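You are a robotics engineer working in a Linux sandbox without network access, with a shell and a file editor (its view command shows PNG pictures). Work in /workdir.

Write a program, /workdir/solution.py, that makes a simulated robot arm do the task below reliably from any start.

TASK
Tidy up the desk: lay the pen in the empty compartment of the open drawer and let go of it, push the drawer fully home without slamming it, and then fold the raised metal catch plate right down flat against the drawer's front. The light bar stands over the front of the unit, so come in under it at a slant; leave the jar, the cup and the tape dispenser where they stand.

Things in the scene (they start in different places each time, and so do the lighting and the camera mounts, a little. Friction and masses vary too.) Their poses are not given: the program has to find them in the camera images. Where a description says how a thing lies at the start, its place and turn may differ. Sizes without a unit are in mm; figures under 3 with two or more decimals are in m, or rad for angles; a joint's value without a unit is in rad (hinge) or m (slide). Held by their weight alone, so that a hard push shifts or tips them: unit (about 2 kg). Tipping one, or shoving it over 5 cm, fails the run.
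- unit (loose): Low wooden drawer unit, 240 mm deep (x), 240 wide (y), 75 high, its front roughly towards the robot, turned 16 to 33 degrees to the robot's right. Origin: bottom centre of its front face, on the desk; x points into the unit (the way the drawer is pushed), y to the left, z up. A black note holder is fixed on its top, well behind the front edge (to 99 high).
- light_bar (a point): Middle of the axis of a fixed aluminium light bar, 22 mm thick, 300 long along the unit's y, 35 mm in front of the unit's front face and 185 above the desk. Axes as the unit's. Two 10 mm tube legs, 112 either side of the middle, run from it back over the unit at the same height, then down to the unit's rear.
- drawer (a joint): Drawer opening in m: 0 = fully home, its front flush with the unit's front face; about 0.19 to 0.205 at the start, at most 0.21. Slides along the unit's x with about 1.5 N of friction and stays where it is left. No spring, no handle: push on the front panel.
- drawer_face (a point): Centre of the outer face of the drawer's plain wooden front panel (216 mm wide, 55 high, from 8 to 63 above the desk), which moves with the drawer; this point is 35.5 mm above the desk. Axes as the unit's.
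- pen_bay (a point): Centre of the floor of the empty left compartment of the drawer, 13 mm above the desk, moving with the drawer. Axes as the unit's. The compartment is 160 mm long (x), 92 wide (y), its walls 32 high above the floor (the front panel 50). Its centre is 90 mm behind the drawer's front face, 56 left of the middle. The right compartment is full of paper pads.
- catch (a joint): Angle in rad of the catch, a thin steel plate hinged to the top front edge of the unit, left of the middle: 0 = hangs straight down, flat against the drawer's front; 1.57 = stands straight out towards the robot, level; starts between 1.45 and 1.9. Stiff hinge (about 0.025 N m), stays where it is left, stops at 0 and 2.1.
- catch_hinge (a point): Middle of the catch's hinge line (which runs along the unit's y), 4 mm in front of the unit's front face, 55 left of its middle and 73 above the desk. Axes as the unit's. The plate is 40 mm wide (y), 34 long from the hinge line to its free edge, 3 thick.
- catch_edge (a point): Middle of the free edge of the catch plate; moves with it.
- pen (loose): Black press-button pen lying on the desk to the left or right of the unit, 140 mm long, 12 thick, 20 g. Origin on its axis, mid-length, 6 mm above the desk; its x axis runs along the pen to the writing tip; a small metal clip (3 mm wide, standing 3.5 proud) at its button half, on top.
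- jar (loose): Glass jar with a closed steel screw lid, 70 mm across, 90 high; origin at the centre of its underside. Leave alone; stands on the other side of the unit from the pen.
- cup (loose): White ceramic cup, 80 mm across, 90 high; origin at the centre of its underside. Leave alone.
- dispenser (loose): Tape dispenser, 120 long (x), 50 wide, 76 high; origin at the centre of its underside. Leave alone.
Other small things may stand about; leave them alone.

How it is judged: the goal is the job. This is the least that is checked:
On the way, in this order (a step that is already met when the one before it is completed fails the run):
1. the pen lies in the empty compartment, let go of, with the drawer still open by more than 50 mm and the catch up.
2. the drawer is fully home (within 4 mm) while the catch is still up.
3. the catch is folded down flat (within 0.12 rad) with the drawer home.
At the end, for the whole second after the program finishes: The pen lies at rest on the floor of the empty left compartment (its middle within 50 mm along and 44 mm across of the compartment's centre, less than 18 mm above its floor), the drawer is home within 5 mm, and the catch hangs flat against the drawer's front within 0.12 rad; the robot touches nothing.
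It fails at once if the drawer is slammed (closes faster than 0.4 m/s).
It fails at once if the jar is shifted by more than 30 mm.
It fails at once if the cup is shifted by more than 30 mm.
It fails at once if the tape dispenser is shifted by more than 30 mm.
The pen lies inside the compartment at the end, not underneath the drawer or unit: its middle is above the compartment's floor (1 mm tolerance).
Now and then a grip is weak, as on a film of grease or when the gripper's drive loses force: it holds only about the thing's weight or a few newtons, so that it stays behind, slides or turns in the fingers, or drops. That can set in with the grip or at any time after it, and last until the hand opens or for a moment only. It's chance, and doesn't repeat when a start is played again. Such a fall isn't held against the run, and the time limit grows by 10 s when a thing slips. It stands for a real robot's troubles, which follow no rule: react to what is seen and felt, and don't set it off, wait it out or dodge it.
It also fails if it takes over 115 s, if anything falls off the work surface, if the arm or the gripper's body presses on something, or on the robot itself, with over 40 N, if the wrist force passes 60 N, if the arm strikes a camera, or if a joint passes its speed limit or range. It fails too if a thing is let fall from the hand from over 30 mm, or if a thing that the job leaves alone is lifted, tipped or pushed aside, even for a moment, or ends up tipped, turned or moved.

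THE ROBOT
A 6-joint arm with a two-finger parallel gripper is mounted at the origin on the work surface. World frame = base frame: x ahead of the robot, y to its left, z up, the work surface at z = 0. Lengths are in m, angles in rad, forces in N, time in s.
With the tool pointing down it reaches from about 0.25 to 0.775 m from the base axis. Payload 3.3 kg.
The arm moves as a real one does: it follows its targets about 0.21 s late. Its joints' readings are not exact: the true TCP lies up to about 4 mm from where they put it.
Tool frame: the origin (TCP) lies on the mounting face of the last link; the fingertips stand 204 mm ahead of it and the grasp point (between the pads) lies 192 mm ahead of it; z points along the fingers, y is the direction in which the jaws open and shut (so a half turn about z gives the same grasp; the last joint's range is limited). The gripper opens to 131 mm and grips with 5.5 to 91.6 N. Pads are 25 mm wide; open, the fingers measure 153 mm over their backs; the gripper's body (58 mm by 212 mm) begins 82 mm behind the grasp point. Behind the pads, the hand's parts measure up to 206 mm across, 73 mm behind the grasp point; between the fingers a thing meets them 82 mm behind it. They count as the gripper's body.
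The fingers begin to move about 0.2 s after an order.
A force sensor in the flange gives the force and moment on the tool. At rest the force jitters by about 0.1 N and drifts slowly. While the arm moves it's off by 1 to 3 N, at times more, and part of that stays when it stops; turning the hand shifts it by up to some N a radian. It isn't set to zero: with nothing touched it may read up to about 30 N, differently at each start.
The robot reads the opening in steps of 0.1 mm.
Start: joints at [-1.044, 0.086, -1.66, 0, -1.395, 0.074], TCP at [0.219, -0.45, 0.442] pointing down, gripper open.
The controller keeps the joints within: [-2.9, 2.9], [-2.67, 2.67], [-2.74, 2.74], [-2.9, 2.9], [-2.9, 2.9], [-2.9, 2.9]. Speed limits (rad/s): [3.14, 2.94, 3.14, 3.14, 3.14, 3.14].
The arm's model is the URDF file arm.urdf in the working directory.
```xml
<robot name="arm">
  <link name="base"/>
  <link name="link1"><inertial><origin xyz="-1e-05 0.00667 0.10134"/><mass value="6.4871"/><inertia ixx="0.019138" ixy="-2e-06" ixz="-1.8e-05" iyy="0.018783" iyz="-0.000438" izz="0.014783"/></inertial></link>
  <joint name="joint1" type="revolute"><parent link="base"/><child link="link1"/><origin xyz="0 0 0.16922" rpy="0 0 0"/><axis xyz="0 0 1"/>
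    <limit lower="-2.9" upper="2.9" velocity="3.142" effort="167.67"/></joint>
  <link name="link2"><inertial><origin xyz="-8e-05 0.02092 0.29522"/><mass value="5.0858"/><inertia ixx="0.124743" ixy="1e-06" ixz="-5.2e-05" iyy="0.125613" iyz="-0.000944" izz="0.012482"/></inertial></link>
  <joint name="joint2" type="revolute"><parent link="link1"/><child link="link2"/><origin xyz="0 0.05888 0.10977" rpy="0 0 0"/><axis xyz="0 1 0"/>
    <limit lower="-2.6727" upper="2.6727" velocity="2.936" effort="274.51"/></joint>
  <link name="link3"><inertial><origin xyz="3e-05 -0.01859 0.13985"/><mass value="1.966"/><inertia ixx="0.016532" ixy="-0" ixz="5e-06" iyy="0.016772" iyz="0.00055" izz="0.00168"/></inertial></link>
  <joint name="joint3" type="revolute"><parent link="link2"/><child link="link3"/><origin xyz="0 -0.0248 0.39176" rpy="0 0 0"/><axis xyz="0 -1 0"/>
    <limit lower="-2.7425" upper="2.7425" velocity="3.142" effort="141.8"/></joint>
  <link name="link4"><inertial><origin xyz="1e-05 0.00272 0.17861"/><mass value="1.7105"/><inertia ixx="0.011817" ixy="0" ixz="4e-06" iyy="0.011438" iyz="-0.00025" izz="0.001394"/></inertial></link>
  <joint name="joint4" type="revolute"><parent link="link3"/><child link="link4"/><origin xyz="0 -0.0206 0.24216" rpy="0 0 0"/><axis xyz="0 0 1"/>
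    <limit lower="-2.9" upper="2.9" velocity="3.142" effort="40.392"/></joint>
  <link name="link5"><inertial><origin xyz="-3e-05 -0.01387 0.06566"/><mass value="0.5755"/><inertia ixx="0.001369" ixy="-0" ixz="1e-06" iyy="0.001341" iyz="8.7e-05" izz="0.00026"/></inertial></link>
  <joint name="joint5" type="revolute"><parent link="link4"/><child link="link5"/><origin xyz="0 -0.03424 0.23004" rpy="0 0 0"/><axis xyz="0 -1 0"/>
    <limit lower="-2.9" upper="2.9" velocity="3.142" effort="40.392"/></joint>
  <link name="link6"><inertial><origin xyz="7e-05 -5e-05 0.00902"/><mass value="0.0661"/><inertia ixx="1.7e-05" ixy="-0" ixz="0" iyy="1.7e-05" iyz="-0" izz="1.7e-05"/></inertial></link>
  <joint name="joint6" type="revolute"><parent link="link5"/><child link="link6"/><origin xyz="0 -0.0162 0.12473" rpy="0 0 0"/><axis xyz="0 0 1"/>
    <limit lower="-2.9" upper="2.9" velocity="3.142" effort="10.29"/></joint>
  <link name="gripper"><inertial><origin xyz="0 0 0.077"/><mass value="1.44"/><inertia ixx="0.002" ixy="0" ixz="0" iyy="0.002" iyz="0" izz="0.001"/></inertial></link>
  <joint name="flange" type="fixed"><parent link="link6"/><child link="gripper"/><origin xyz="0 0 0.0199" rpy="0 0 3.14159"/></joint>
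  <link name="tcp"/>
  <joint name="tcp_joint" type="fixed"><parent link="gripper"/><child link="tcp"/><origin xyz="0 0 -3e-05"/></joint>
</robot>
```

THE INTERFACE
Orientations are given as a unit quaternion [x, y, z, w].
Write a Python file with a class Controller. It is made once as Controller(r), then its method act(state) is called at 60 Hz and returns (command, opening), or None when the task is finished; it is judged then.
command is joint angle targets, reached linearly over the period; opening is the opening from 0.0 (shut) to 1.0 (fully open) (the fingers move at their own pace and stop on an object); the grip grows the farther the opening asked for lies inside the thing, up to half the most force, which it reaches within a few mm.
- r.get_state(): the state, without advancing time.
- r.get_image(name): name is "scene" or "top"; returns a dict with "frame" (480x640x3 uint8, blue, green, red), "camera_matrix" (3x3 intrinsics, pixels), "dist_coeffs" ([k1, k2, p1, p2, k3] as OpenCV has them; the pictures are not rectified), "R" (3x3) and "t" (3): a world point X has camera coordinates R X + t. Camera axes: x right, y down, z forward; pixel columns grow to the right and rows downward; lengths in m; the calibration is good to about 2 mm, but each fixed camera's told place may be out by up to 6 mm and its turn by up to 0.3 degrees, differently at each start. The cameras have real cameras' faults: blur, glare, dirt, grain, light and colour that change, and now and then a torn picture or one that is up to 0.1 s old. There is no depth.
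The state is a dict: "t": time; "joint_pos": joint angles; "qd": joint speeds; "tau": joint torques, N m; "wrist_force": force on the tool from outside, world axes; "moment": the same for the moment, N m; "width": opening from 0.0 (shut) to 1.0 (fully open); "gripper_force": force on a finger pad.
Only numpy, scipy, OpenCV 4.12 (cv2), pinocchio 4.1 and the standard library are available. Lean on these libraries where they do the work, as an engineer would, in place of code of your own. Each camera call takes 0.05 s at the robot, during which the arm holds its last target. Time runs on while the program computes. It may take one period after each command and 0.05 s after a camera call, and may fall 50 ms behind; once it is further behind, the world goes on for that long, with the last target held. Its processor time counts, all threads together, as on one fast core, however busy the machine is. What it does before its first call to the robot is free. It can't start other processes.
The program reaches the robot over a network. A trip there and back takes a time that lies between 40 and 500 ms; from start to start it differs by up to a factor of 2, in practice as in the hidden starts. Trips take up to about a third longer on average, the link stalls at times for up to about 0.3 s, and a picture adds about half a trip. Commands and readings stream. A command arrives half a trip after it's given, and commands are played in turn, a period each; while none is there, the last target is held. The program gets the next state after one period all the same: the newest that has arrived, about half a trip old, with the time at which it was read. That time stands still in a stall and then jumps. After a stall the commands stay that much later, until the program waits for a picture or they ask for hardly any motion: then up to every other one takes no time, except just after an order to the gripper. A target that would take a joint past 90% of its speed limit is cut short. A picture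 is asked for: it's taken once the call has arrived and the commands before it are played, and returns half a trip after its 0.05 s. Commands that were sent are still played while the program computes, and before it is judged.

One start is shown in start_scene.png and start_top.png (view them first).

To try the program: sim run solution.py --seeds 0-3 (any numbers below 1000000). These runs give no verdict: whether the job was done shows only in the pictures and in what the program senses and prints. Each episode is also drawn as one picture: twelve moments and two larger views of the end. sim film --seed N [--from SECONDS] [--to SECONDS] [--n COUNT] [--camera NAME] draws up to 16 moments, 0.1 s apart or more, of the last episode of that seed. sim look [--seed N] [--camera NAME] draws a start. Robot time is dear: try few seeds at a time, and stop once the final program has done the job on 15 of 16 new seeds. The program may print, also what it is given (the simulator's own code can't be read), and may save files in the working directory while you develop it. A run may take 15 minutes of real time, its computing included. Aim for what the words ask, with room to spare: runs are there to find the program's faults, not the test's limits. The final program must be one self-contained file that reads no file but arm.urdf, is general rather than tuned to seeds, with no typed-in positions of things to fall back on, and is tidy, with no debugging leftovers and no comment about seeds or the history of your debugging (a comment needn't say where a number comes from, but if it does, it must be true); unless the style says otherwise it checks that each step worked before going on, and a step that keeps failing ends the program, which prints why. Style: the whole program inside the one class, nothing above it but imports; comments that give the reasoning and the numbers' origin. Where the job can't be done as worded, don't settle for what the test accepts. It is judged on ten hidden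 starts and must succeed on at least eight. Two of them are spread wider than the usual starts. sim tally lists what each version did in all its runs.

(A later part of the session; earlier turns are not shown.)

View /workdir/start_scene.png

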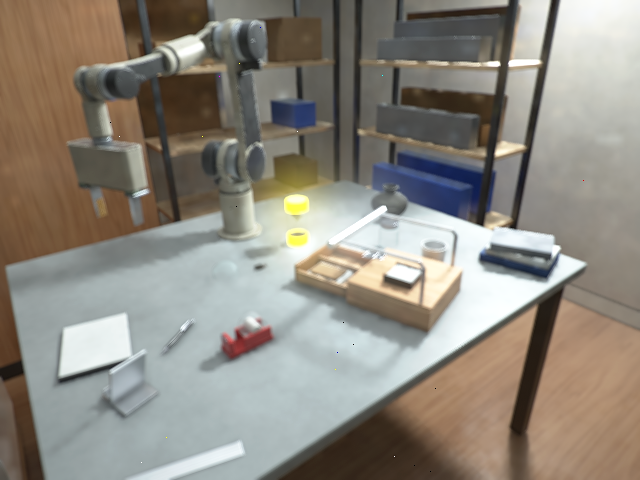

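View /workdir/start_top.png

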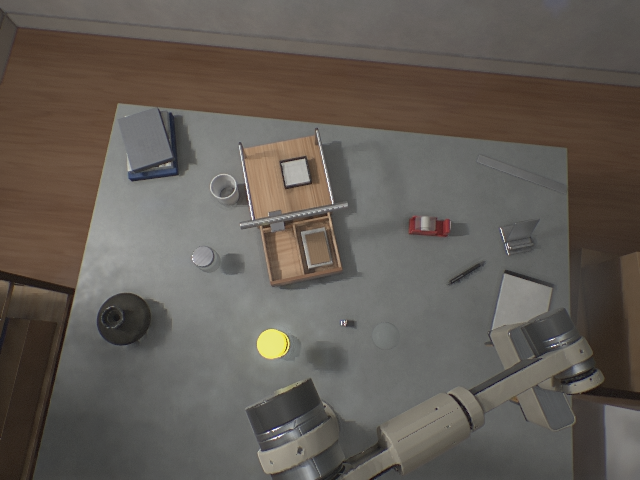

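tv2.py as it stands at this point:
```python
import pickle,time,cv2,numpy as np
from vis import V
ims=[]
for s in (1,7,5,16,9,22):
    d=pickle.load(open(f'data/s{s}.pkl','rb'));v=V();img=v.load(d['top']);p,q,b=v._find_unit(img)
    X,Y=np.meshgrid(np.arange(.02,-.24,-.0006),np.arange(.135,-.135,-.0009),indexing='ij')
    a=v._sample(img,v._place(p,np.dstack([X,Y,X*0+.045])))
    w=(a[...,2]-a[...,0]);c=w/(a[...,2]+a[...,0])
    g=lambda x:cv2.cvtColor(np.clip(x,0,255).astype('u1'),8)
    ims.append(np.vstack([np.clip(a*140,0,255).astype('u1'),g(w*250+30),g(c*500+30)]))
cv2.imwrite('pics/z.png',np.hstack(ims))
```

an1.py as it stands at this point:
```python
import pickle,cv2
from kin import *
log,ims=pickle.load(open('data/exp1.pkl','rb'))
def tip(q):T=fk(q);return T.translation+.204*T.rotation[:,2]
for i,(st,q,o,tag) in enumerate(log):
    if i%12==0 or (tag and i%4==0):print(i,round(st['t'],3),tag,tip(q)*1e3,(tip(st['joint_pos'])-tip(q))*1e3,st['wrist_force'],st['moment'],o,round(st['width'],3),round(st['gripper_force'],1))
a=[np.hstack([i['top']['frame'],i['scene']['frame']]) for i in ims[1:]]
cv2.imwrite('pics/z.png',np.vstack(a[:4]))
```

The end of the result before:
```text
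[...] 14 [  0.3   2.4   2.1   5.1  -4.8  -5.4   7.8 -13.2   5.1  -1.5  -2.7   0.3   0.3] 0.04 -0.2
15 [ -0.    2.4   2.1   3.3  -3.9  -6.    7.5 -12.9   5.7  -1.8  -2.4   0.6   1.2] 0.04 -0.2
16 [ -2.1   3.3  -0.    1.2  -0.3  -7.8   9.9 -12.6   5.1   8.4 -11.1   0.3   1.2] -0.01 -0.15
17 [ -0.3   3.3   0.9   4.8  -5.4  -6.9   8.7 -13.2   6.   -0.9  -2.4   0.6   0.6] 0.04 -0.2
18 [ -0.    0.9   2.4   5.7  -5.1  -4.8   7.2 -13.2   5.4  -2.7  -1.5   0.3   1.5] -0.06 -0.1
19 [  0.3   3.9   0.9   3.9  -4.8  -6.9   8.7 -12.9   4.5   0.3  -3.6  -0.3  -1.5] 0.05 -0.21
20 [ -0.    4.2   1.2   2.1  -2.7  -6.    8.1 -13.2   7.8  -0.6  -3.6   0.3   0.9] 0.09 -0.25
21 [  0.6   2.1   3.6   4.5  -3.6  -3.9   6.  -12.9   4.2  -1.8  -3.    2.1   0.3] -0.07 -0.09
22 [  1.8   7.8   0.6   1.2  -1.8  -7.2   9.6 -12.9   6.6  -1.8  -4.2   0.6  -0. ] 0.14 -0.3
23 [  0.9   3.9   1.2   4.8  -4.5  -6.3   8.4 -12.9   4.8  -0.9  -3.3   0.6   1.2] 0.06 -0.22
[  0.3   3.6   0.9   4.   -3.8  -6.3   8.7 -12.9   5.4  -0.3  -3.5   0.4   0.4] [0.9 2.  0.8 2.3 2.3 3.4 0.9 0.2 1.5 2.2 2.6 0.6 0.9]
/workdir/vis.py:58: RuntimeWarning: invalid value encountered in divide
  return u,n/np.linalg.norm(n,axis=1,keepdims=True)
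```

```bash
cd /workdir; cat > solution.py <<'E'
import itertools
from collections import deque

import cv2
import numpy as np
import pinocchio as pin
from scipy.ndimage import gaussian_filter1d, map_coordinates
from scipy.optimize import least_squares
from scipy.spatial.transform import Rotation


class Controller:
    """Lays the pen in the drawer, pushes the drawer home and folds the catch down.

    The job is written as a generator that yields once per control period. Places
    come from the top camera, which is first corrected against the robot's own hand;
    heights and end stops come from touch. Lengths are in m and angles in rad. Sizes
    are those of the task description unless a comment says otherwise.
    """

    class Failed(Exception):
        """A step kept failing; the message says why."""

    DT = 1 / 60
    UP = np.array([0.0, 0.0, 1.0])

    TIP = 0.204            # flange to fingertips; all hand positions are the tips' middle
    STROKE = 0.131
    PAD = 0.0125           # half a pad's width
    FINGER = 0.011         # a finger's thickness: (153 - 131) / 2
    PEN_RADIUS = 0.006
    PEN_HALF = 0.070
    BAY = np.array([0.090, 0.056, 0.013])   # floor's centre; x counts from the drawer's face
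    BAR = np.array([-0.035, 0.0, 0.185])
    BAR_RADIUS = 0.011

    TRAVEL_Z = 0.22        # fingertips pass over the light bar, whose top is at 0.196
    CARRY_Z = 0.14         # the hand's body passes over the bar, the pen over cup and jar
    ENTRY_TILT = 0.23      # puts the pen's ends 32 mm apart in height: see _entry_poses
    AREA = np.array([[0.15, -0.65], [0.95, 0.65]])   # the part of the desk that is searched

    def __init__(self, r):
        self.robot = r
        self.model = pin.buildModelFromUrdf("arm.urdf")
        self.data = self.model.createData()
        self.flange = self.model.getFrameId("tcp")
        self.state = None
        self.q = None
        self.opening = self.STROKE
        self.forces = deque(maxlen=15)
        self.shift = np.zeros(2)       # correction of the top camera, in pixels
        self.unit = None               # x, y, yaw of the unit, and the drawer's opening
        self.job = self._job()

    def act(self, state):
        self.state = state
        self.forces.append(np.array(state["wrist_force"]))
        if self.q is None:
            self.q = np.array(state["joint_pos"])
        try:
            next(self.job)
        except StopIteration:
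            return None
        except self.Failed as why:
            print(f"Stopped at {state['t']:.1f} s: {why}")
            return None
        return self.q, self.opening / self.STROKE

    # ------------------------------------------------------------------ the job

    def _job(self):
        home = self._fk(self.q)
        picture = self._look(3)
        for _ in range(3):
            pen = self._survey(picture)
            if pen is not None:
                break
            picture = self._look(3)
        else:
            raise self.Failed("cannot find the unit and the pen")
        yield from self._calibrate(np.sign(pen[:, 1].mean()))
        pen = self._survey(picture)
        if pen is None:
            raise self.Failed("the corrected camera no longer finds the unit and the pen")
        yield from self._stow_pen(pen, home)
        yield from self._close_drawer()
        yield from self._fold_catch()
        print(f"Done at {self.state['t']:.1f} s: pen stowed, drawer home, catch flat")

    def _calibrate(self, side):
        """Shows the hand to the top camera and shifts the picture to agree with the arm.

        The camera's told pose may be 13 mm out at the desk, more than the 10 mm that
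        the pen has to spare in its compartment. The hand is shown on the pen's side,
        pointing across the arm so that the forearm does not hide it.
        """
        self.opening = 0.044
        for x in (0.44, 0.40, 0.47):
            tip = np.array([x, side * 0.22, self.TRAVEL_Z])
            yield from self._move([(tip, self._attitude(-side * 0.5, 0.95))], 0.5)
            yield from self._settle()
            chroma = self._chroma(self._look(2))
            tip, turn = self._fk(self.q)

            def outline(shift):
                pixels, normals = self._hand_outline(tip, turn)
                return pixels + shift, normals

            shift, agreeing = self._fit_edges(chroma, outline, np.zeros(2), (7, 3))
            self.note("calib", shift, agreeing)
            if agreeing > 0.5:
                self.shift = shift
                return
        raise self.Failed("cannot find the hand in the top camera")

    def _stow_pen(self, pen, home):
        """Picks the pen up from wherever it lies until it is seen in its compartment."""
        for _ in range(4):
            grasp = self._plan_grasp(pen)
            laid = (yield from self._pick(pen, grasp)) and (yield from self._lay(grasp))
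            if not laid:
                print(f"The pen is not in the hand at {self.state['t']:.1f} s; looking for it")
            yield from self._rise()
            # The arm stands aside, first a little and then altogether.
            y = self._on_unit(self._bay())[1] if laid else self._fk(self.q)[0][1]
            aside = np.array([0.40, y - np.copysign(0.27, y), self.TRAVEL_Z])
            for pose in ((aside, self._attitude(np.arctan2(aside[1], aside[0]), 0)), home):
                yield from self._move([pose], 0.5)
                yield from self._settle(0.02)
                pen = self._find_pen_again(self._look(2))
                if pen is not None:
                    break
            else:
                raise self.Failed("cannot find the pen again")
            if self._in_bay(pen):
                return
        raise self.Failed("the pen would not go into its compartment")

    def _pick(self, pen, grasp):
        """Feels for the surface under the pen, grips and lifts; False if nothing is held."""
        self.opening = grasp["opening"]
        above, clear, near = self._approach_poses(pen, grasp)
        yield from self._move([above], 0.5)
        yield from self._settle(0.03)
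        yield from self._move([clear, near], 0.2)
        # The pads reach only 5 mm past the axis of a pen on the desk, and the arm's
        # height may be 4 mm out, so the fingertips go down until they touch.
        touch = yield from self._creep(-self.UP, 0.012, back=0.0008)
        self.note("desk", touch)
        self.opening = 0.0
        yield from self._wait_for_fingers()
        self.note("grip", self.state["width"] * self.STROKE, self.state["gripper_force"])
        if self._lost():
            return False
        carry = (above[0] + (self.CARRY_Z - above[0][2]) / above[1][2, 2] * above[1][:, 2], above[1])
        return (yield from self._move([clear, carry], 0.15, self._lost))

    def _lay(self, grasp):
        """Carries the pen to its compartment and lets go; False if it was lost on the way."""
        hover, *entry = self._entry_poses(grasp)
        # The fingers keep in front of the light bar, which they would not clear.
        tip, turn = self._fk(self.q)
        local = self._in_unit(tip)
        local[0] = min(local[0], self._in_unit(hover[0])[0])
        if not (yield from self._move([(self._on_unit(local), turn), hover], 0.25, self._lost)):
            return False
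        yield from self._settle(0.005)
        self.snap("hover")
        if not (yield from self._move(entry, 0.07, self._lost)):
            return False
        touch = yield from self._creep(-self.UP, 0.012, back=0.0008)
        self.note("floor", touch, self.state["width"] * self.STROKE)
        self.opening = 0.030
        yield from self._wait_for_fingers()
        return True

    def _rise(self):
        """Frees the fingers and lifts them clear: straight up, then along their length."""
        self.opening = max(self.opening, 0.026)
        tip, turn = self._fk(self.q)
        clear = np.array([tip[0], tip[1], max(tip[2], 0.06)])
        above = clear + (self.TRAVEL_Z - clear[2]) / turn[2, 2] * turn[:, 2]
        yield from self._wait_for_fingers()
        yield from self._move([(clear, turn), (above, turn)], 0.25)

    def _close_drawer(self):
        """Pushes with shut fingers, beside the catch and below it.

        The hand starts upright, to keep out of the clutter near the robot, and leans
        back as it goes, to pass 30 mm under the light bar.
        """
        self.opening = 0.0
        start = -self.unit[3] - 0.025

        def pose(x, z=0.036):
            return self._push_pose([x, 0.0, z], np.interp(x, [-0.16, -0.01], [0.05, 0.63]))

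        yield from self._move([pose(start, self.TRAVEL_Z)], 0.5)
        yield from self._settle(0.03)
        yield from self._move([pose(start)], 0.25)
        yield from self._settle(0.01)
        path = [pose(x) for x in np.linspace(start, -0.008, 20)]
        if not (yield from self._move(path, 0.07, self._force_above(8))):
            raise self.Failed("the drawer jams on its way in")
        inward = self._attitude(self.unit[2], 0)[:, 0]
        touch = yield from self._creep(inward, 0.018, back=0.002)
        self.note("home", touch)
        if touch is None:
            raise self.Failed("felt no end stop where the drawer should be home")
        # The unit's front is now known by touch, which the catch needs.
        self.unit[:2] += (touch - 0.008) * inward[:2]
        self.unit[3] = 0.0
        yield from self._move([pose(-0.07)], 0.12)

    def _fold_catch(self):
        """Wipes the slanted fingertips down over the plate, then presses it flat."""
        def pose(x, z):
            return self._push_pose([x, 0.055, z], 0.8, 0.2)

        inward = self._attitude(self.unit[2], 0)[:, 0]
        for _ in range(2):
            yield from self._move([pose(-0.07, 0.114), pose(-0.014, 0.114)], 0.12)
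            yield from self._settle(0.005)
            stroke = [pose(-0.014, 0.066), pose(-0.011, 0.052)]
            touch = None
            if (yield from self._move(stroke, 0.04, self._force_above(8))):
                touch = yield from self._creep(inward, 0.012, back=0.002)
            self.note("catch", touch)
            yield from self._move([pose(-0.07, 0.06)], 0.12)
            if touch is not None and 0.003 < touch < 0.009:
                yield from self._settle(0.02)
                self.snap("end")
                return
        raise self.Failed("the catch does not feel flat against the drawer")

    # ------------------------------------------------------------------ geometry

    def _on_unit(self, points, unit=None):
        """Unit frame to world."""
        x, y, yaw, _ = self.unit if unit is None else unit
        return np.asarray(points) @ pin.rpy.rpyToMatrix(0.0, 0.0, yaw).T + [x, y, 0]

    def _in_unit(self, points):
        """World to unit frame."""
        x, y, yaw, _ = self.unit
        return (np.asarray(points) - [x, y, 0]) @ pin.rpy.rpyToMatrix(0.0, 0.0, yaw)

    def _bay(self):
        return self.BAY - [self.unit[3], 0, 0]

    def _in_bay(self, pen):
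        """Whether the pen lies flat on the floor of the compartment."""
        ends = self._in_unit(pen) - self._bay()
        self.note("inbay", ends)
        return bool(np.all(abs(ends) < [0.088, 0.048, 0.010]))

    @staticmethod
    def _attitude(heading, slant, lean=0.0):
        """Fingers down, then swung forward by slant and left by lean; jaws open sideways."""
        return Rotation.from_euler("ZYX", [heading, -slant, lean]).as_matrix() * [1, -1, -1]

    def _push_pose(self, point, slant, least_lean=0.0):
        """The pose that has the shut fingers' foremost edge at a point of the unit's frame.

        A slanted hand can come into line with the forearm, where the wrist is
        singular, so it leans sideways enough to stay out of the arm's plane.
        """
        yaw, point = self.unit[2], self._on_unit(point)
        fingers = self._attitude(yaw, slant)[:, 2]
        wrist = point - (self.TIP + 0.145) * fingers     # 0.145: joint 5 to flange, arm.urdf
        off_plane = np.cross(wrist, fingers)[2] / np.hypot(*wrist[:2])
        lean = np.clip(0.4 * np.sin(slant) - off_plane, least_lean, 0.35)
        turn = self._attitude(yaw, slant, lean)
        inward = self._attitude(yaw, 0)[:, 0]
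        return point - self.PAD * turn[:, 0] - self.FINGER * abs(turn[:, 1] @ inward) * inward, turn

    def _holding_pose(self, middle, heading, pitch, grasp):
        """The hand's pose for a pen whose far end points along heading, raised by pitch."""
        along, _, down = self._attitude(heading, pitch).T
        # The pads' lowest corner is level with the pen's underside.
        depth = self.PEN_RADIUS - self.PAD * np.sin(grasp["slant"])
        tip = middle + grasp["offset"] * along + depth * down
        return tip, self._attitude(heading, pitch + grasp["slant"])

    def _approach_poses(self, pen, grasp):
        """Way to the pen: at travel height, clear of the drawer's walls, and 6 mm short."""
        axis = (pen[1] - pen[0]) * grasp["sense"]
        heading, pitch = np.arctan2(axis[1], axis[0]), np.arctan2(axis[2], np.hypot(*axis[:2]))
        tip, turn = self._holding_pose(pen.mean(0), heading, pitch, grasp)
        clear = tip + 0.05 * self.UP
        above = clear + (self.TRAVEL_Z - clear[2]) / turn[2, 2] * turn[:, 2]
        return (above, turn), (clear, turn), (tip + 0.006 * self.UP, turn)

    def _entry_poses(self, grasp):
        """Way into the compartment, ending 6 mm above its floor.

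        The catch overhangs the compartment and leaves a gap hardly longer than the
        pen. So the pen comes down far end first, 14 mm in front of the catch, slides
        under it, and is levelled. It ends 3 mm behind the middle: too far back would
        only nudge the drawer, too far forward would leave it on the front panel.
        """
        x, y, floor = self._bay()
        front = min(x - 0.008, -0.120)
        steps = ((front, self.CARRY_Z, -self.ENTRY_TILT), (front, 0.066, -self.ENTRY_TILT),
                 (x + 0.003, 0.056, -self.ENTRY_TILT), (x + 0.003, floor + self.PEN_RADIUS + 0.006, 0))
        return [self._holding_pose(self._on_unit([x, y, z]), self.unit[2], pitch, grasp)
                for x, z, pitch in steps]

    def _plan_grasp(self, pen):
        """Chooses the grasp that leaves the hand most room, at the pen and at the drawer.

        The hand always leans along the pen, so that it stands no closer than upright
        to the light bar while the pen goes in far end first.
        """
        obstacles = self._obstacles()
        best, best_score = None, -np.inf
        for sense, slant, offset in itertools.product(
                (1, -1), (self.ENTRY_TILT, 0.45), (0.002, -0.012, -0.026)):
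            grasp = {"sense": sense, "slant": slant, "offset": offset}
            above, clear, near = self._approach_poses(pen, grasp)
            joints = self._ik(*near)
            if joints is None or self._ik(*above) is None:
                continue
            turn = near[1]
            tips = np.vstack([np.linspace(above[0], clear[0], 4),
                              np.linspace(clear[0], near[0] - 0.006 * self.UP, 4)[1:]])
            at_drawer = self._clearance(*self._entry_poses(grasp)[2], 0.012, obstacles[-1:])
            for opening in (0.044, 0.034, 0.026):
                room = min(at_drawer, opening / 2 - self.PEN_RADIUS,
                           *(self._clearance(tip, turn, opening, obstacles) for tip in tips))
                # Other things equal: a central, upright grip and little turning of the wrist.
                score = room - 0.15 * abs(offset) - 0.015 * slant - 0.0003 * abs(joints[5] + 0.5)
                if score > best_score:
                    best, best_score = dict(grasp, opening=opening, room=room), score
        self.note("grasp", best)
        if best is None or best["room"] < 0.001:
            raise self.Failed("there is no room to grip the pen where it lies")
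        return best

    def _obstacles(self):
        """What the hand must keep off, as (points, radius) pairs; the light bar comes last."""
        def line(a, b):
            return np.linspace(a, b, int(np.linalg.norm(np.subtract(a, b)) / 0.006) + 2)

        d = self.unit[3]
        rims = [line([0.005 - d, -0.103, 0.058], [0.005 - d, 0.103, 0.058]),
                line([0.173 - d, -0.103, 0.040], [0.173 - d, 0.103, 0.040]),
                line([-0.034, 0.040, 0.078], [-0.034, 0.070, 0.078])]
        rims += [line([0.005 - d, y, 0.040], [0, y, 0.040]) for y in (-0.104, 0.007, 0.104)]
        rims += [line([0.005, y, 0.070], [0.235, y, 0.070]) for y in (-0.115, 0.115)]
        rims += [line([-0.035, y, 0.185], [0.235, y, 0.185]) for y in (-0.112, 0.112)]
        bar = line(self.BAR - [0, 0.142, 0], self.BAR + [0, 0.142, 0])
        return [(self._on_unit(np.vstack(rims)), 0.005), (self.bystanders, 0.0),
                (self._on_unit(bar), self.BAR_RADIUS)]

    def _clearance(self, tip, turn, opening, obstacles):
        """Least distance from the hand, as boxes in the tool's frame, to the obstacles."""
        side = (opening + self.FINGER) / 2
        centres = np.array([[0, side, -0.047], [0, -side, -0.047], [0, 0, -0.090],
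                            [0, 0, -0.149], [0, 0, -0.260]])
        halves = np.array([[self.PAD, self.FINGER / 2, 0.047], [self.PAD, self.FINGER / 2, 0.047],
                           [0.020, opening / 2 + 0.038, 0.005], [0.029, 0.106, 0.055],
                           [0.035, 0.035, 0.060]])
        least = np.inf
        for points, radius in obstacles:
            beyond = abs(((points - tip) @ turn)[:, None] - centres) - halves
            distance = np.linalg.norm(np.maximum(beyond, 0), axis=2) + np.minimum(beyond.max(2), 0)
            least = min(least, distance.min(initial=np.inf) - radius)
        return least

    # ------------------------------------------------------------------ motion

    def _fk(self, q):
        pin.framesForwardKinematics(self.model, self.data, np.asarray(q))
        pose = self.data.oMf[self.flange]
        return pose.translation + self.TIP * pose.rotation[:, 2], pose.rotation.copy()

    def _ik(self, tip, turn, q=None):
        """Joints for a pose, near q or else elbow up with the wrist unflipped; None if none."""
        goal = pin.SE3(turn, tip - self.TIP * turn[:, 2])
        if q is None:
            azimuth = np.arctan2(goal.translation[1], goal.translation[0])
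            twist = azimuth - np.arctan2(turn[1, 0], turn[0, 0])
            q = np.array([azimuth, 0.2, -1.9, 0, -1.0, (twist + np.pi) % (2 * np.pi) - np.pi])
        for _ in range(60):
            jacobian = pin.computeFrameJacobian(self.model, self.data, q, self.flange)
            pin.framesForwardKinematics(self.model, self.data, q)
            error = pin.log6(self.data.oMf[self.flange].actInv(goal)).vector
            if np.linalg.norm(error) < 1e-5:
                return q if np.all(abs(q) < self.model.upperPositionLimit - 0.08) else None
            step = np.linalg.solve(jacobian.T @ jacobian + 1e-6 * np.eye(6), jacobian.T @ error)
            q = q + step * min(1, 0.25 / abs(step).max())
        return None

    def _joints(self, tip, turn, q=None):
        q = self._ik(tip, turn, q)
        if q is None:
            raise self.Failed(f"the arm cannot reach {np.round(tip, 3)}")
        return q

    def _move(self, poses, speed, abort=None):
        """Takes the fingertips through poses on straight lines; False if abort() stopped it.

        The hand turns as it would if the joints moved evenly, which keeps the wrist
        inside its range. No joint goes faster than 1.6 rad/s, about half its limit.
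        """
        path, times = [self.q], [0.0]
        for tip, turn in poses:
            first, last = path[-1], self._joints(tip, turn)
            origin = self._fk(first)[0]
            length = np.linalg.norm(tip - origin)
            count = int(max(length / 0.01, abs(last - first).max() / 0.08)) + 1
            for share in np.arange(1, count + 1) / count:
                even = first + share * (last - first)
                path.append(self._joints(origin + share * (tip - origin), self._fk(even)[1], even))
                times.append(times[-1] + max(length / count / speed, abs(path[-1] - path[-2]).max() / 1.6))
        # Smoothing over 0.4 s bounds the acceleration and rounds the corners.
        window = np.hanning(25) / np.hanning(25).sum()
        clock = np.arange(-0.4, times[-1] + 0.4 + self.DT, self.DT)
        smooth = [np.convolve(np.interp(clock, times, joint), window, "valid") for joint in np.transpose(path)]
        for self.q in np.transpose(smooth):
            yield
            if abort is not None and abort():
                return False
        return True

    def _settle(self, tolerance=0.0015):
        """Waits, 2 s at most, until the readings have caught up with the target."""
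        for _ in range(120):
            if abs(self.state["joint_pos"] - self.q).max() < tolerance:
                return
            yield

    def _creep(self, direction, distance, back):
        """Moves until something resists, then backs off; returns the way gone, or None.

        The arm gives about 1 mm per 13 N (measured) and the readings come late, so the
        target never leads the reported position by more than 1.6 mm. That bounds the
        force however the link behaves. 3 N is well above the sensor's wander at this pace.
        """
        yield from self._settle()
        origin, turn = self._fk(self.q)
        rest, asked, touch = np.mean(self.forces, axis=0), 0.0, None
        for _ in range(600):
            gone = (self._fk(self.state["joint_pos"])[0] - origin) @ direction
            if (rest - np.mean(list(self.forces)[-2:], axis=0)) @ direction > 3.0:
                touch = gone
                break
            if gone > distance - 0.0002:
                break
            asked = min(asked + 0.005 * self.DT, gone + 0.0016, distance)
            self.q = self._joints(origin + asked * direction, turn, self.q)
            yield
        if touch is not None:
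            for asked in np.linspace(asked, touch - back, 6):
                self.q = self._joints(origin + asked * direction, turn, self.q)
                yield
        return touch

    def _force_above(self, limit):
        """An abort test: the force has changed by more than limit from what it is now."""
        rest = np.mean(self.forces, axis=0)
        return lambda: np.linalg.norm(np.mean(list(self.forces)[-5:], axis=0) - rest) > limit

    def _wait_for_fingers(self):
        """Waits, 2 s at most, until the fingers are at their target or grip firmly."""
        for _ in range(120):
            gap = self.state["width"] * self.STROKE - self.opening
            if abs(gap) < 0.002 or (self.opening == 0 and self.state["gripper_force"] > 30):
                return
            yield

    def _lost(self):
        """The jaws have shut to well under the pen's 12 mm."""
        return self.state["width"] * self.STROKE < 0.008

    # ------------------------------------------------------------------ vision

    def _look(self, count):
        """The median of some top pictures, scaled so that the desk is (1, 1, 1)."""
        frames = []
        for _ in range(count):
            shot = self.robot.get_image("top")
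            self.intrinsics = np.array(shot["camera_matrix"], float)
            self.camera = pin.SE3(np.array(shot["R"], float), np.array(shot["t"], float))
            frame = cv2.undistort(shot["frame"], self.intrinsics, np.array(shot["dist_coeffs"], float))
            frame = frame.astype(np.float32) + 1
            frames.append(frame / np.median(self._plan_view(frame, 0, 0.01), axis=(0, 1)))
        self.eye = self.camera.inverse().translation
        return np.median(frames, axis=0)

    def _project(self, points):
        seen = (points @ self.camera.rotation.T + self.camera.translation) @ self.intrinsics.T
        return seen[..., :2] / seen[..., 2:] + self.shift

    def _at_height(self, points, z):
        """Slides points along the camera's rays to the height z."""
        rays = points - self.eye
        return self.eye + rays * ((z - self.eye[2]) / rays[..., 2])[..., None]

    def _sample(self, image, points):
        return cv2.remap(image, self._project(points).astype(np.float32), None,
                         cv2.INTER_LINEAR, borderMode=cv2.BORDER_REPLICATE)

    def _grid(self, z, step):
        x, y = np.meshgrid(*(np.arange(low, high, step) for low, high in self.AREA.T))
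        return np.dstack([x, y, np.full_like(x, z)])

    def _plan_view(self, image, z, step):
        """The level plane at height z as a map: columns along x, rows along y."""
        return self._sample(image, self._grid(z, step))

    @staticmethod
    def _chroma(picture):
        """Warmth of colour: high on wood and on the beige hand, lit or shaded; 0 on the desk."""
        blue, red = picture[..., 0], picture[..., 2]
        return (red - blue) / (red + blue + 0.05)

    @staticmethod
    def _darkness(picture):
        """How much darker than its surroundings each pixel is; wide shadows drop out."""
        grey = np.clip(picture[..., 1:].mean(2) * 100, 1, 255)
        return np.clip(1 - grey / cv2.medianBlur(grey.astype(np.uint8), 17), 0, 1).astype(np.float32)

    def _survey(self, picture):
        """Finds the unit, the bystanders and the pen; returns the pen's ends, or None."""
        self.unit = self._find_unit(self._chroma(picture))
        if self.unit is None:
            return None
        darkness = self._darkness(picture)
        d = self.unit[3]
        hidden = self._arm_mask(darkness.shape, self.first_q)
        for box in (((-d, 0), (-0.108, 0.108), (0.008, 0.063)), ((0, 0.24), (-0.12, 0.12), (0, 0.19)),
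                    ((-0.046, -0.024), (-0.15, 0.15), (0.174, 0.196))):
            corners = self._project(self._on_unit(list(itertools.product(*box))))
            cv2.fillConvexPoly(hidden, cv2.convexHull(corners.round().astype(np.int32)), 1)
        pen = self._find_pen(darkness * (1 - hidden))
        if pen is None:
            return None
        # What is dark now, the pen apart, is scenery to be ignored in later looks.
        self.scenery = cv2.dilate(darkness, np.ones((2, 2), np.uint8))
        cv2.line(self.scenery, *self._project(pen).round().astype(int), 0, 11)
        self.bystanders = self._find_bystanders(picture)
        return pen

    def _arm_mask(self, shape, q):
        """The pixels that the arm covers, drawn as thick lines from the elbow to the hand."""
        mask = np.zeros(shape, np.uint8)
        tip, turn = self._fk(q)
        elbow, wrist = self.data.oMi[3].translation, self.data.oMi[5].translation
        body, across = tip - 0.15 * turn[:, 2], 0.08 * turn[:, 1]
        for a, b, width in ((elbow, wrist, 0.15), (wrist, body, 0.08), (body - across, body + across, 0.10)):
            pixels = int(width * self.intrinsics[0, 0] / self.camera.act(b)[2])
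            cv2.line(mask, *self._project(np.array([a, b])).round().astype(int), 1, pixels)
        return mask

    def _fit_edges(self, image, outline, values, reaches):
        """Adjusts values until outline(values) lies where the image falls off most steeply.

        outline gives pixels and their outward normals; each round searches as many
        pixels either way as its reach. Also returns the share of points that agree.
        """
        for reach in reaches:
            pixels, normals = outline(values)
            steps = np.arange(-reach, reach + 0.01, 0.25)
            across = steps[:, None, None] * normals[:, None, None]
            along = np.arange(-2, 3)[:, None] * (normals[:, ::-1] * [1, -1])[:, None, None]
            grid = pixels[:, None, None] + across + along
            profiles = map_coordinates(image, [grid[..., 1], grid[..., 0]], order=1, mode="nearest").mean(2)
            fall = -gaussian_filter1d(profiles, 3, axis=1, order=1, mode="nearest")
            found = pixels + steps[fall.argmax(1), None] * normals
            weights = np.clip(fall.max(1) / max(np.percentile(fall.max(1), 60), 1e-6), 0, 1)

            def misses(trial):
                return ((outline(trial)[0] - found) * normals).sum(1)

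            values = least_squares(lambda trial: weights * misses(trial), values,
                                   loss="cauchy", f_scale=0.4, x_scale="jac").x
        self.dbg = misses(values)
        return values, np.mean((abs(misses(values)) < 0.8) & (weights > 0.3))

    def _in_picture(self, points, outward):
        """Edge points and their outward directions, as pixels and unit normals."""
        pixels = self._project(points)
        normals = self._project(points + 0.001 * outward) - pixels
        return pixels, normals / (np.linalg.norm(normals, axis=1, keepdims=True) + 1e-9)

    def _hand_outline(self, tip, turn):
        """The rim of the beige face of the hand's body that is turned to the camera."""
        points, outward = [], []
        for side in (1, -1):
            points += [np.linspace([0.029, side * 0.035, z], [0.029, side * 0.090, z], 8) for z in (0.0, 0.102)]
            points.append(np.linspace([0.020, side * 0.106, 0.015], [0.020, side * 0.106, 0.090], 16))
            outward += [[0, 0, -1]] * 8 + [[0, 0, 1]] * 8 + [[0, side, 0]] * 16
        points = (np.vstack(points) - [0, 0, self.TIP]) @ turn.T + tip
        return self._in_picture(points, np.array(outward) @ turn.T)

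    def _unit_outline(self, unit):
        """Edges where wood or card meets grey or white, for the unit's pose and opening.

        The drawer's front face is often too dark to show its foot, so the opening is
        read from the brown cover of the paper pads. Its rectangle, and the drawer's
        apparent width, were measured in top pictures.
        """
        near, far = 0.038 - unit[3], 0.133 - unit[3]
        edges = [((0.24, -0.09), (0.24, 0.09), (1, 0), 0.075),
                 ((near - 0.02, 0.109), (far, 0.109), (0, 1), 0.045),
                 ((near - 0.02, -0.109), (far, -0.109), (0, -1), 0.045),
                 ((near, -0.072), (near, -0.028), (-1, 0), 0.035),
                 ((far, -0.072), (far, -0.028), (1, 0), 0.035),
                 ((near + 0.008, -0.020), (far - 0.008, -0.020), (0, 1), 0.035),
                 ((near + 0.008, -0.080), (far - 0.008, -0.080), (0, -1), 0.035)]
        points = [np.linspace([*a, z], [*b, z], 14) for a, b, _, z in edges]
        outward = [np.tile([*normal, 0], (14, 1)) for _, _, normal, _ in edges]
        yaw = pin.rpy.rpyToMatrix(0.0, 0.0, unit[2])
        points, outward = self._on_unit(np.vstack(points), unit), np.vstack(outward) @ yaw.T
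        # The light bar is a grey band with wood on both sides.
        axis = self._on_unit(self.BAR + np.linspace([0, -0.09, 0], [0, 0.02, 0], 14), unit)
        side = np.cross(yaw[:, 1], self.eye - axis)
        side /= np.linalg.norm(side, axis=1, keepdims=True)
        return self._in_picture(np.vstack([points, axis + self.BAR_RADIUS * side, axis - self.BAR_RADIUS * side]),
                                np.vstack([outward, -side, side]))

    def _find_unit(self, chroma):
        """Matches the footprint of unit and open drawer to the wood, then fits their edges."""
        step, half = 0.005, 56
        wood = np.pad(np.clip(self._plan_view(chroma, 0.05, step) / 0.15, 0, 1), half)
        u, v = np.meshgrid(*[np.arange(-half, half + 1) * step] * 2)
        matches = []
        for yaw in np.radians(np.arange(-5, 56, 2.5)):
            x, y = u * np.cos(yaw) + v * np.sin(yaw), v * np.cos(yaw) - u * np.sin(yaw)
            outside = np.maximum(np.maximum(x - 0.245, -0.205 - x), abs(y) - np.where(x > 0, 0.122, 0.108))
            border = np.where(abs(outside) < 0.03, -np.sign(outside), 0).astype(np.float32)
            _, score, _, cell = cv2.minMaxLoc(cv2.matchTemplate(wood, border, cv2.TM_CCORR))
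            matches.append((score, *(self.AREA[0] + np.array(cell) * step), yaw))
        unit, agreeing = self._fit_edges(chroma, self._unit_outline, np.array([*max(matches)[1:], 0.2]), (6, 4, 2.5))
        self.note("unit", unit, agreeing)
        return unit if agreeing > 0.55 and 0.15 < unit[3] < 0.22 else None

    def _find_bystanders(self, picture):
        """Points on the rims of the round things, 90 mm high: the cup and the jar."""
        step = 0.002
        view = np.clip(self._plan_view(picture.mean(2), 0.09, step) * 110, 0, 255).astype(np.uint8)
        circles = cv2.HoughCircles(cv2.GaussianBlur(view, (0, 0), 1), cv2.HOUGH_GRADIENT, 1, 30,
                                   param1=30, param2=18, minRadius=16, maxRadius=22)
        angles = np.linspace(0, 2 * np.pi, 40, endpoint=False)
        rim = np.column_stack([0.041 * np.cos(angles), 0.041 * np.sin(angles), np.full(40, 0.09)])
        centres = np.zeros((0, 2)) if circles is None else self.AREA[0] + circles[0, :, :2] * step
        return (np.pad(centres, ((0, 0), (0, 1)))[:, None] + rim).reshape(-1, 3)

    def _find_pen(self, darkness):
        """The pen's ends, as if it lay on the desk, or None.

        A bar filter proposes places and a pattern of the pen settles them. In top
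        pictures the black barrel runs from 59 mm behind the middle to 50 mm ahead of
        it, and the bright clip, on its rear part, tells which way round it lies.
        """
        step = 0.003
        grid = self._grid(self.PEN_RADIUS, step)
        view = self._sample(darkness, grid)
        u, v = np.meshgrid(*[np.arange(-32, 33) * step] * 2)
        headings, responses = np.radians(np.arange(0, 180, 6)), []
        for heading in headings:
            x, y = abs(u * np.cos(heading) + v * np.sin(heading)), abs(v * np.cos(heading) - u * np.sin(heading))
            core = (x < 0.055) & (y < 0.005)
            around = ((x < 0.055) & (y > 0.009) & (y < 0.018)) | ((x > 0.072) & (x < 0.095) & (y < 0.012))
            responses.append(cv2.filter2D(view, -1, (core / core.sum() - around / around.sum()).astype(np.float32)))
        reach = np.hypot(grid[..., 0], grid[..., 1])
        response = np.max(responses, axis=0) * ((reach > 0.22) & (reach < 0.8))

        x, y = np.meshgrid(np.arange(-90, 91), np.arange(-18, 19))
        pattern = 0.2 * ((abs(x) <= 70) & (abs(y) <= 3))
        pattern[(x >= -59) & (x <= 50) & (abs(y) <= 5)] = 1.0
        pattern[(x >= -54) & (x <= -13) & (abs(y) <= 3)] = 0.45
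        pattern = cv2.GaussianBlur(pattern.astype(np.float32), (0, 0), 1.5)
        x, y = np.meshgrid(np.arange(-110, 111) * 0.001, np.arange(-26, 27) * 0.001)
        matches = [(0.0, None)]
        for _ in range(6):
            _, contrast, _, (column, row) = cv2.minMaxLoc(response)
            if contrast < 0.04:
                break
            cv2.circle(response, (column, row), 14, 0, -1)
            coarse = headings[np.argmax([r[row, column] for r in responses])]
            for heading in coarse + np.radians(np.add.outer([0, 180], np.arange(-6, 6.1, 1.5))).ravel():
                along, across, _ = pin.rpy.rpyToMatrix(0.0, 0.0, heading).T
                patch = grid[row, column] + x[..., None] * along + y[..., None] * across
                scores = cv2.matchTemplate(self._sample(darkness, patch), pattern, cv2.TM_CCOEFF_NORMED)
                _, score, _, (i, j) = cv2.minMaxLoc(scores)
                middle = patch[j + 18, i + 90]
                matches.append((score * min(1, contrast / 0.08), middle + np.outer([-1, 1], self.PEN_HALF * along)))
        score, ends = max(matches, key=lambda match: match[0])
        self.note("pen", score, ends)
        self.matches = matches
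        return ends if score > 0.55 else None

    def _find_pen_again(self, picture):
        """The pen's ends after it has left the hand, on the desk or on the drawer; or None."""
        darkness = np.maximum(self._darkness(picture) - self.scenery, 0)
        seen = self._find_pen(darkness * (1 - self._arm_mask(darkness.shape, self.state["joint_pos"])))
        if seen is None:
            return None
        # One camera gives no height, so the pen is taken to rest on what lies under it:
        # on the pair of supports, one either side of its middle, that holds it highest.
        share = np.linspace(0, 1, 48)
        heights = np.full(2, self._ground(self._at_height(seen.mean(0), 0.02)) + self.PEN_RADIUS)
        for _ in range(3):
            ends = self._at_height(seen, heights)
            under = self._ground(np.linspace(ends[0], ends[1], 48)) + self.PEN_RADIUS
            slopes = (under[24:46] - under[2:24, None]) / (share[24:46] - share[2:24, None])
            middles = under[2:24, None] + slopes * (0.5 - share[2:24, None])
            best = middles.argmax()
            heights = middles.flat[best] + slopes.flat[best] * np.array([-0.5, 0.5])
        return self._at_height(seen, heights)

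    def _ground(self, points):
        """Height of whatever is under points: desk, unit, or a part of the drawer."""
        x, y, _ = self._in_unit(points).T
        behind = x + self.unit[3]
        drawer = (behind > 0) & (x < 0) & (abs(y) < 0.108)
        bay = (abs(behind - self.BAY[0]) < 0.082) & (abs(y - self.BAY[1]) < 0.047)
        pads = (abs(behind - self.BAY[0]) < 0.080) & (abs(y + self.BAY[1] - 0.005) < 0.051)
        unit = (x >= 0) & (x < 0.24) & (abs(y) < 0.12)
        return np.select([bay, pads, drawer & (behind < 0.01), drawer, unit],
                         [self.BAY[2], 0.035, 0.063, 0.045, 0.075], 0.0)

    def note(self, *a):
        pass

    def snap(self, tag):
        pass
E
sed -i 's/        home = self._fk(self.q)$/        self.first_q = self.q\n        home = self._fk(self.q)/' solution.py
cat > off.py <<'E'
import pickle,time,cv2,numpy as np,sys
from solution import Controller
np.set_printoptions(precision=1,suppress=True,linewidth=190)
class R:
    def __init__(s,sh):s.sh=sh;s.i=0
    def get_image(s,n):s.i+=1;return s.sh[(s.i-1)%len(s.sh)]
class C(Controller):
    def note(s,k,*a):s.n[k]=a
def mk(sh,st):
    c=C(R(sh));c.n={};c.state=st;c.q=c.first_q=st['joint_pos'];return c
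if __name__=='__main__':
  ims=[];RR=[];pv=[]
  for s in range(24):
    d=pickle.load(open(f'data/s{s}.pkl','rb'));c=mk(d['top'],d['st']);t=time.process_time();pic=c._look(2);pen=c._survey(pic);t1=time.process_time()
    RR.append(np.median(c.dbg.reshape(-1,14),axis=1))
    sc=np.array([m[0] for m in c.matches[1:]]).reshape(-1,2,9).max(2)
    if pen is None:print(s,c.n);continue
    g=c._plan_grasp(pen)
    print(s,c.unit*[1e3,1e3,57.3,1e3],round(c.n['unit'][1],2),pen.mean(0)[:2]*1e3,(np.sort(sc,1)[np.argsort(-sc.max(1))][:2].ravel()*100).round(),len(c.bystanders)//40,[round(x,3) for x in g.values()],round(t1-t,2),round(time.process_time()-t1,2))
    a=np.clip(pic*120,0,255).astype('u1')
    for u in c._project(c.bystanders):cv2.circle(a,tuple(u.round().astype(int)),0,(0,0,255),-1)
    for u,col in zip(c._project(pen),((255,0,0),(0,255,0))):cv2.circle(a,tuple(u.round().astype(int)),2,col,-1)
    ims.append(a[100:380,100:550])
  print(np.median(RR,0),np.std(RR,0))
  cv2.imwrite('pics/z.png',np.vstack([np.hstack(ims[i:i+4]) for i in range(0,len(ims)//4*4,4)]))
E
OMP_NUM_THREADS=1 python3 off.py
```

View /workdir/pics/z.png

```text
0 [621.2 -23.5  16.  201.9] 0.99 [506.1 370.8] [83. 85. 82. 82.] 3 [-1, 0.23, 0.002, 0.044, 0.016] 0.57 0.07
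1 [657.1  55.   32.1 194.3] 0.98 [401.  423.5] [87. 88. 80. 86.] 3 [1, 0.23, 0.002, 0.044, 0.016] 0.5 0.07
2 [654.4   5.9  17.8 198.6] 0.87 [387.3 372. ] [87. 93. 79. 79.] 2 [1, 0.23, 0.002, 0.044, 0.016] 0.54 0.07
3 [667.3 -77.9  25.9 191.4] 0.86 [ 505.9 -603.3] [81. 81. 72. 79.] 3 [-1, 0.23, 0.002, 0.044, 0.016] 0.67 0.06
4 [615.8 107.7  17.5 198.2] 1.0 [448.1 213.1] [81. 81. 81. 81.] 2 [1, 0.23, 0.002, 0.034, 0.011] 0.58 0.04
5 [652.5 -33.4  20.7 190. ] 0.97 [512.4 157.3] [84. 90. 85. 87.] 3 [1, 0.23, 0.002, 0.044, 0.016] 0.64 0.03
6 [635.9  78.7  22.6 204.7] 1.0 [ 429.3 -267. ] [84. 94. 77. 81.] 3 [-1, 0.23, 0.002, 0.044, 0.016] 0.58 0.08
7 [670.1  48.5  19.9 193.5] 0.96 [ 461.8 -324. ] [87. 93. 81. 82.] 4 [-1, 0.23, 0.002, 0.044, 0.016] 0.57 0.09
8 [580.9 -32.8  29.4 203. ] 0.94 [ 480.8 -339.4] [78. 84. 81. 82.] 5 [1, 0.23, 0.002, 0.044, 0.016] 0.54 0.08
9 [ 607.8 -122.7   28.8  200.6] 0.84 [ 575.6 -432.8] [78. 87. 81. 82.] 3 [1, 0.23, 0.002, 0.044, 0.016] 0.59 0.05
10 [666.7  13.8  18.4 196.9] 0.96 [ 427.9 -231.4] [85. 92. 80. 82.] 4 [1, 0.23, 0.002, 0.044, 0.016] 0.52 0.07
11 [575.8 -96.7  16.4 191. ] 0.82 [521.9 189.2] [83. 83. 79. 83.] 2 [1, 0.23, 0.002, 0.044, 0.016] 0.53 0.08
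12 [600.2 -22.2  18.9 194.6] 0.99 [ 373.5 -233.2] [84. 91. 81. 82.] 3 [1, 0.23, 0.002, 0.044, 0.016] 0.52 0.07
13 [636.7 -56.5  20.1 191.3] 0.99 [593.4 191.2] [83. 85. 80. 81.] 3 [-1, 0.23, 0.002, 0.044, 0.016] 0.46 0.06
14 [631.5  55.6  30.8 198.9] 0.98 [ 369.2 -232.9] [85. 89. 79. 84.] 3 [-1, 0.23, 0.002, 0.044, 0.016] 0.51 0.07
15 [629.4 -35.6  16.7 198.2] 0.98 [ 498.7 -617.9] [82. 82. 72. 73.] 5 [-1, 0.23, 0.002, 0.044, 0.016] 0.51 0.05
16 [660.6  54.4  21.9 198.9] 0.98 [ 345.5 -248.1] [84. 90. 82. 85.] 3 [1, 0.23, 0.002, 0.044, 0.016] 0.5 0.07
17 [627.    1.9  22.3 192.5] 0.99 [ 539.1 -334.5] [86. 93. 81. 82.] 3 [-1, 0.23, 0.002, 0.044, 0.016] 0.49 0.04
18 [624.6  79.3  17.2 203.5] 0.99 [495.7 335.5] [81. 85. 82. 82.] 2 [-1, 0.23, -0.012, 0.044, 0.016] 0.49 0.07
19 [655.8 -52.7  17.  193.2] 0.98 [ 535.5 -290.7] [82. 88. 75. 84.] 4 [-1, 0.23, 0.002, 0.044, 0.016] 0.46 0.07
20 [615.4 -63.   24.9 196.5] 0.96 [548.2 229.3] [80. 81. 75. 81.] 4 [1, 0.23, 0.002, 0.044, 0.016] 0.46 0.03
21 [632.4 123.1  17.3 199.5] 0.95 [ 441.2 -367.5] [88. 93. 79. 83.] 3 [-1, 0.23, 0.002, 0.044, 0.016] 0.53 0.07
22 [ 626.4 -125.3   27.2  196.6] 0.84 [556.4 334.9] [80. 81. 80. 81.] 4 [-1, 0.23, 0.002, 0.044, 0.016] 0.48 0.04
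23 [664.  -49.9  17.6 199.2] 0.96 [ 494.8 -262.2] [81. 89. 81. 82.] 3 [1, 0.23, 0.002, 0.044, 0.016] 0.49 0.05
[-0.  -0.5 -0.4  0.   0.   0.   0.3 -0.1 -0.2] [0.2 0.5 0.1 0.1 0.1 0.1 0.1 0.2 0.3]
```

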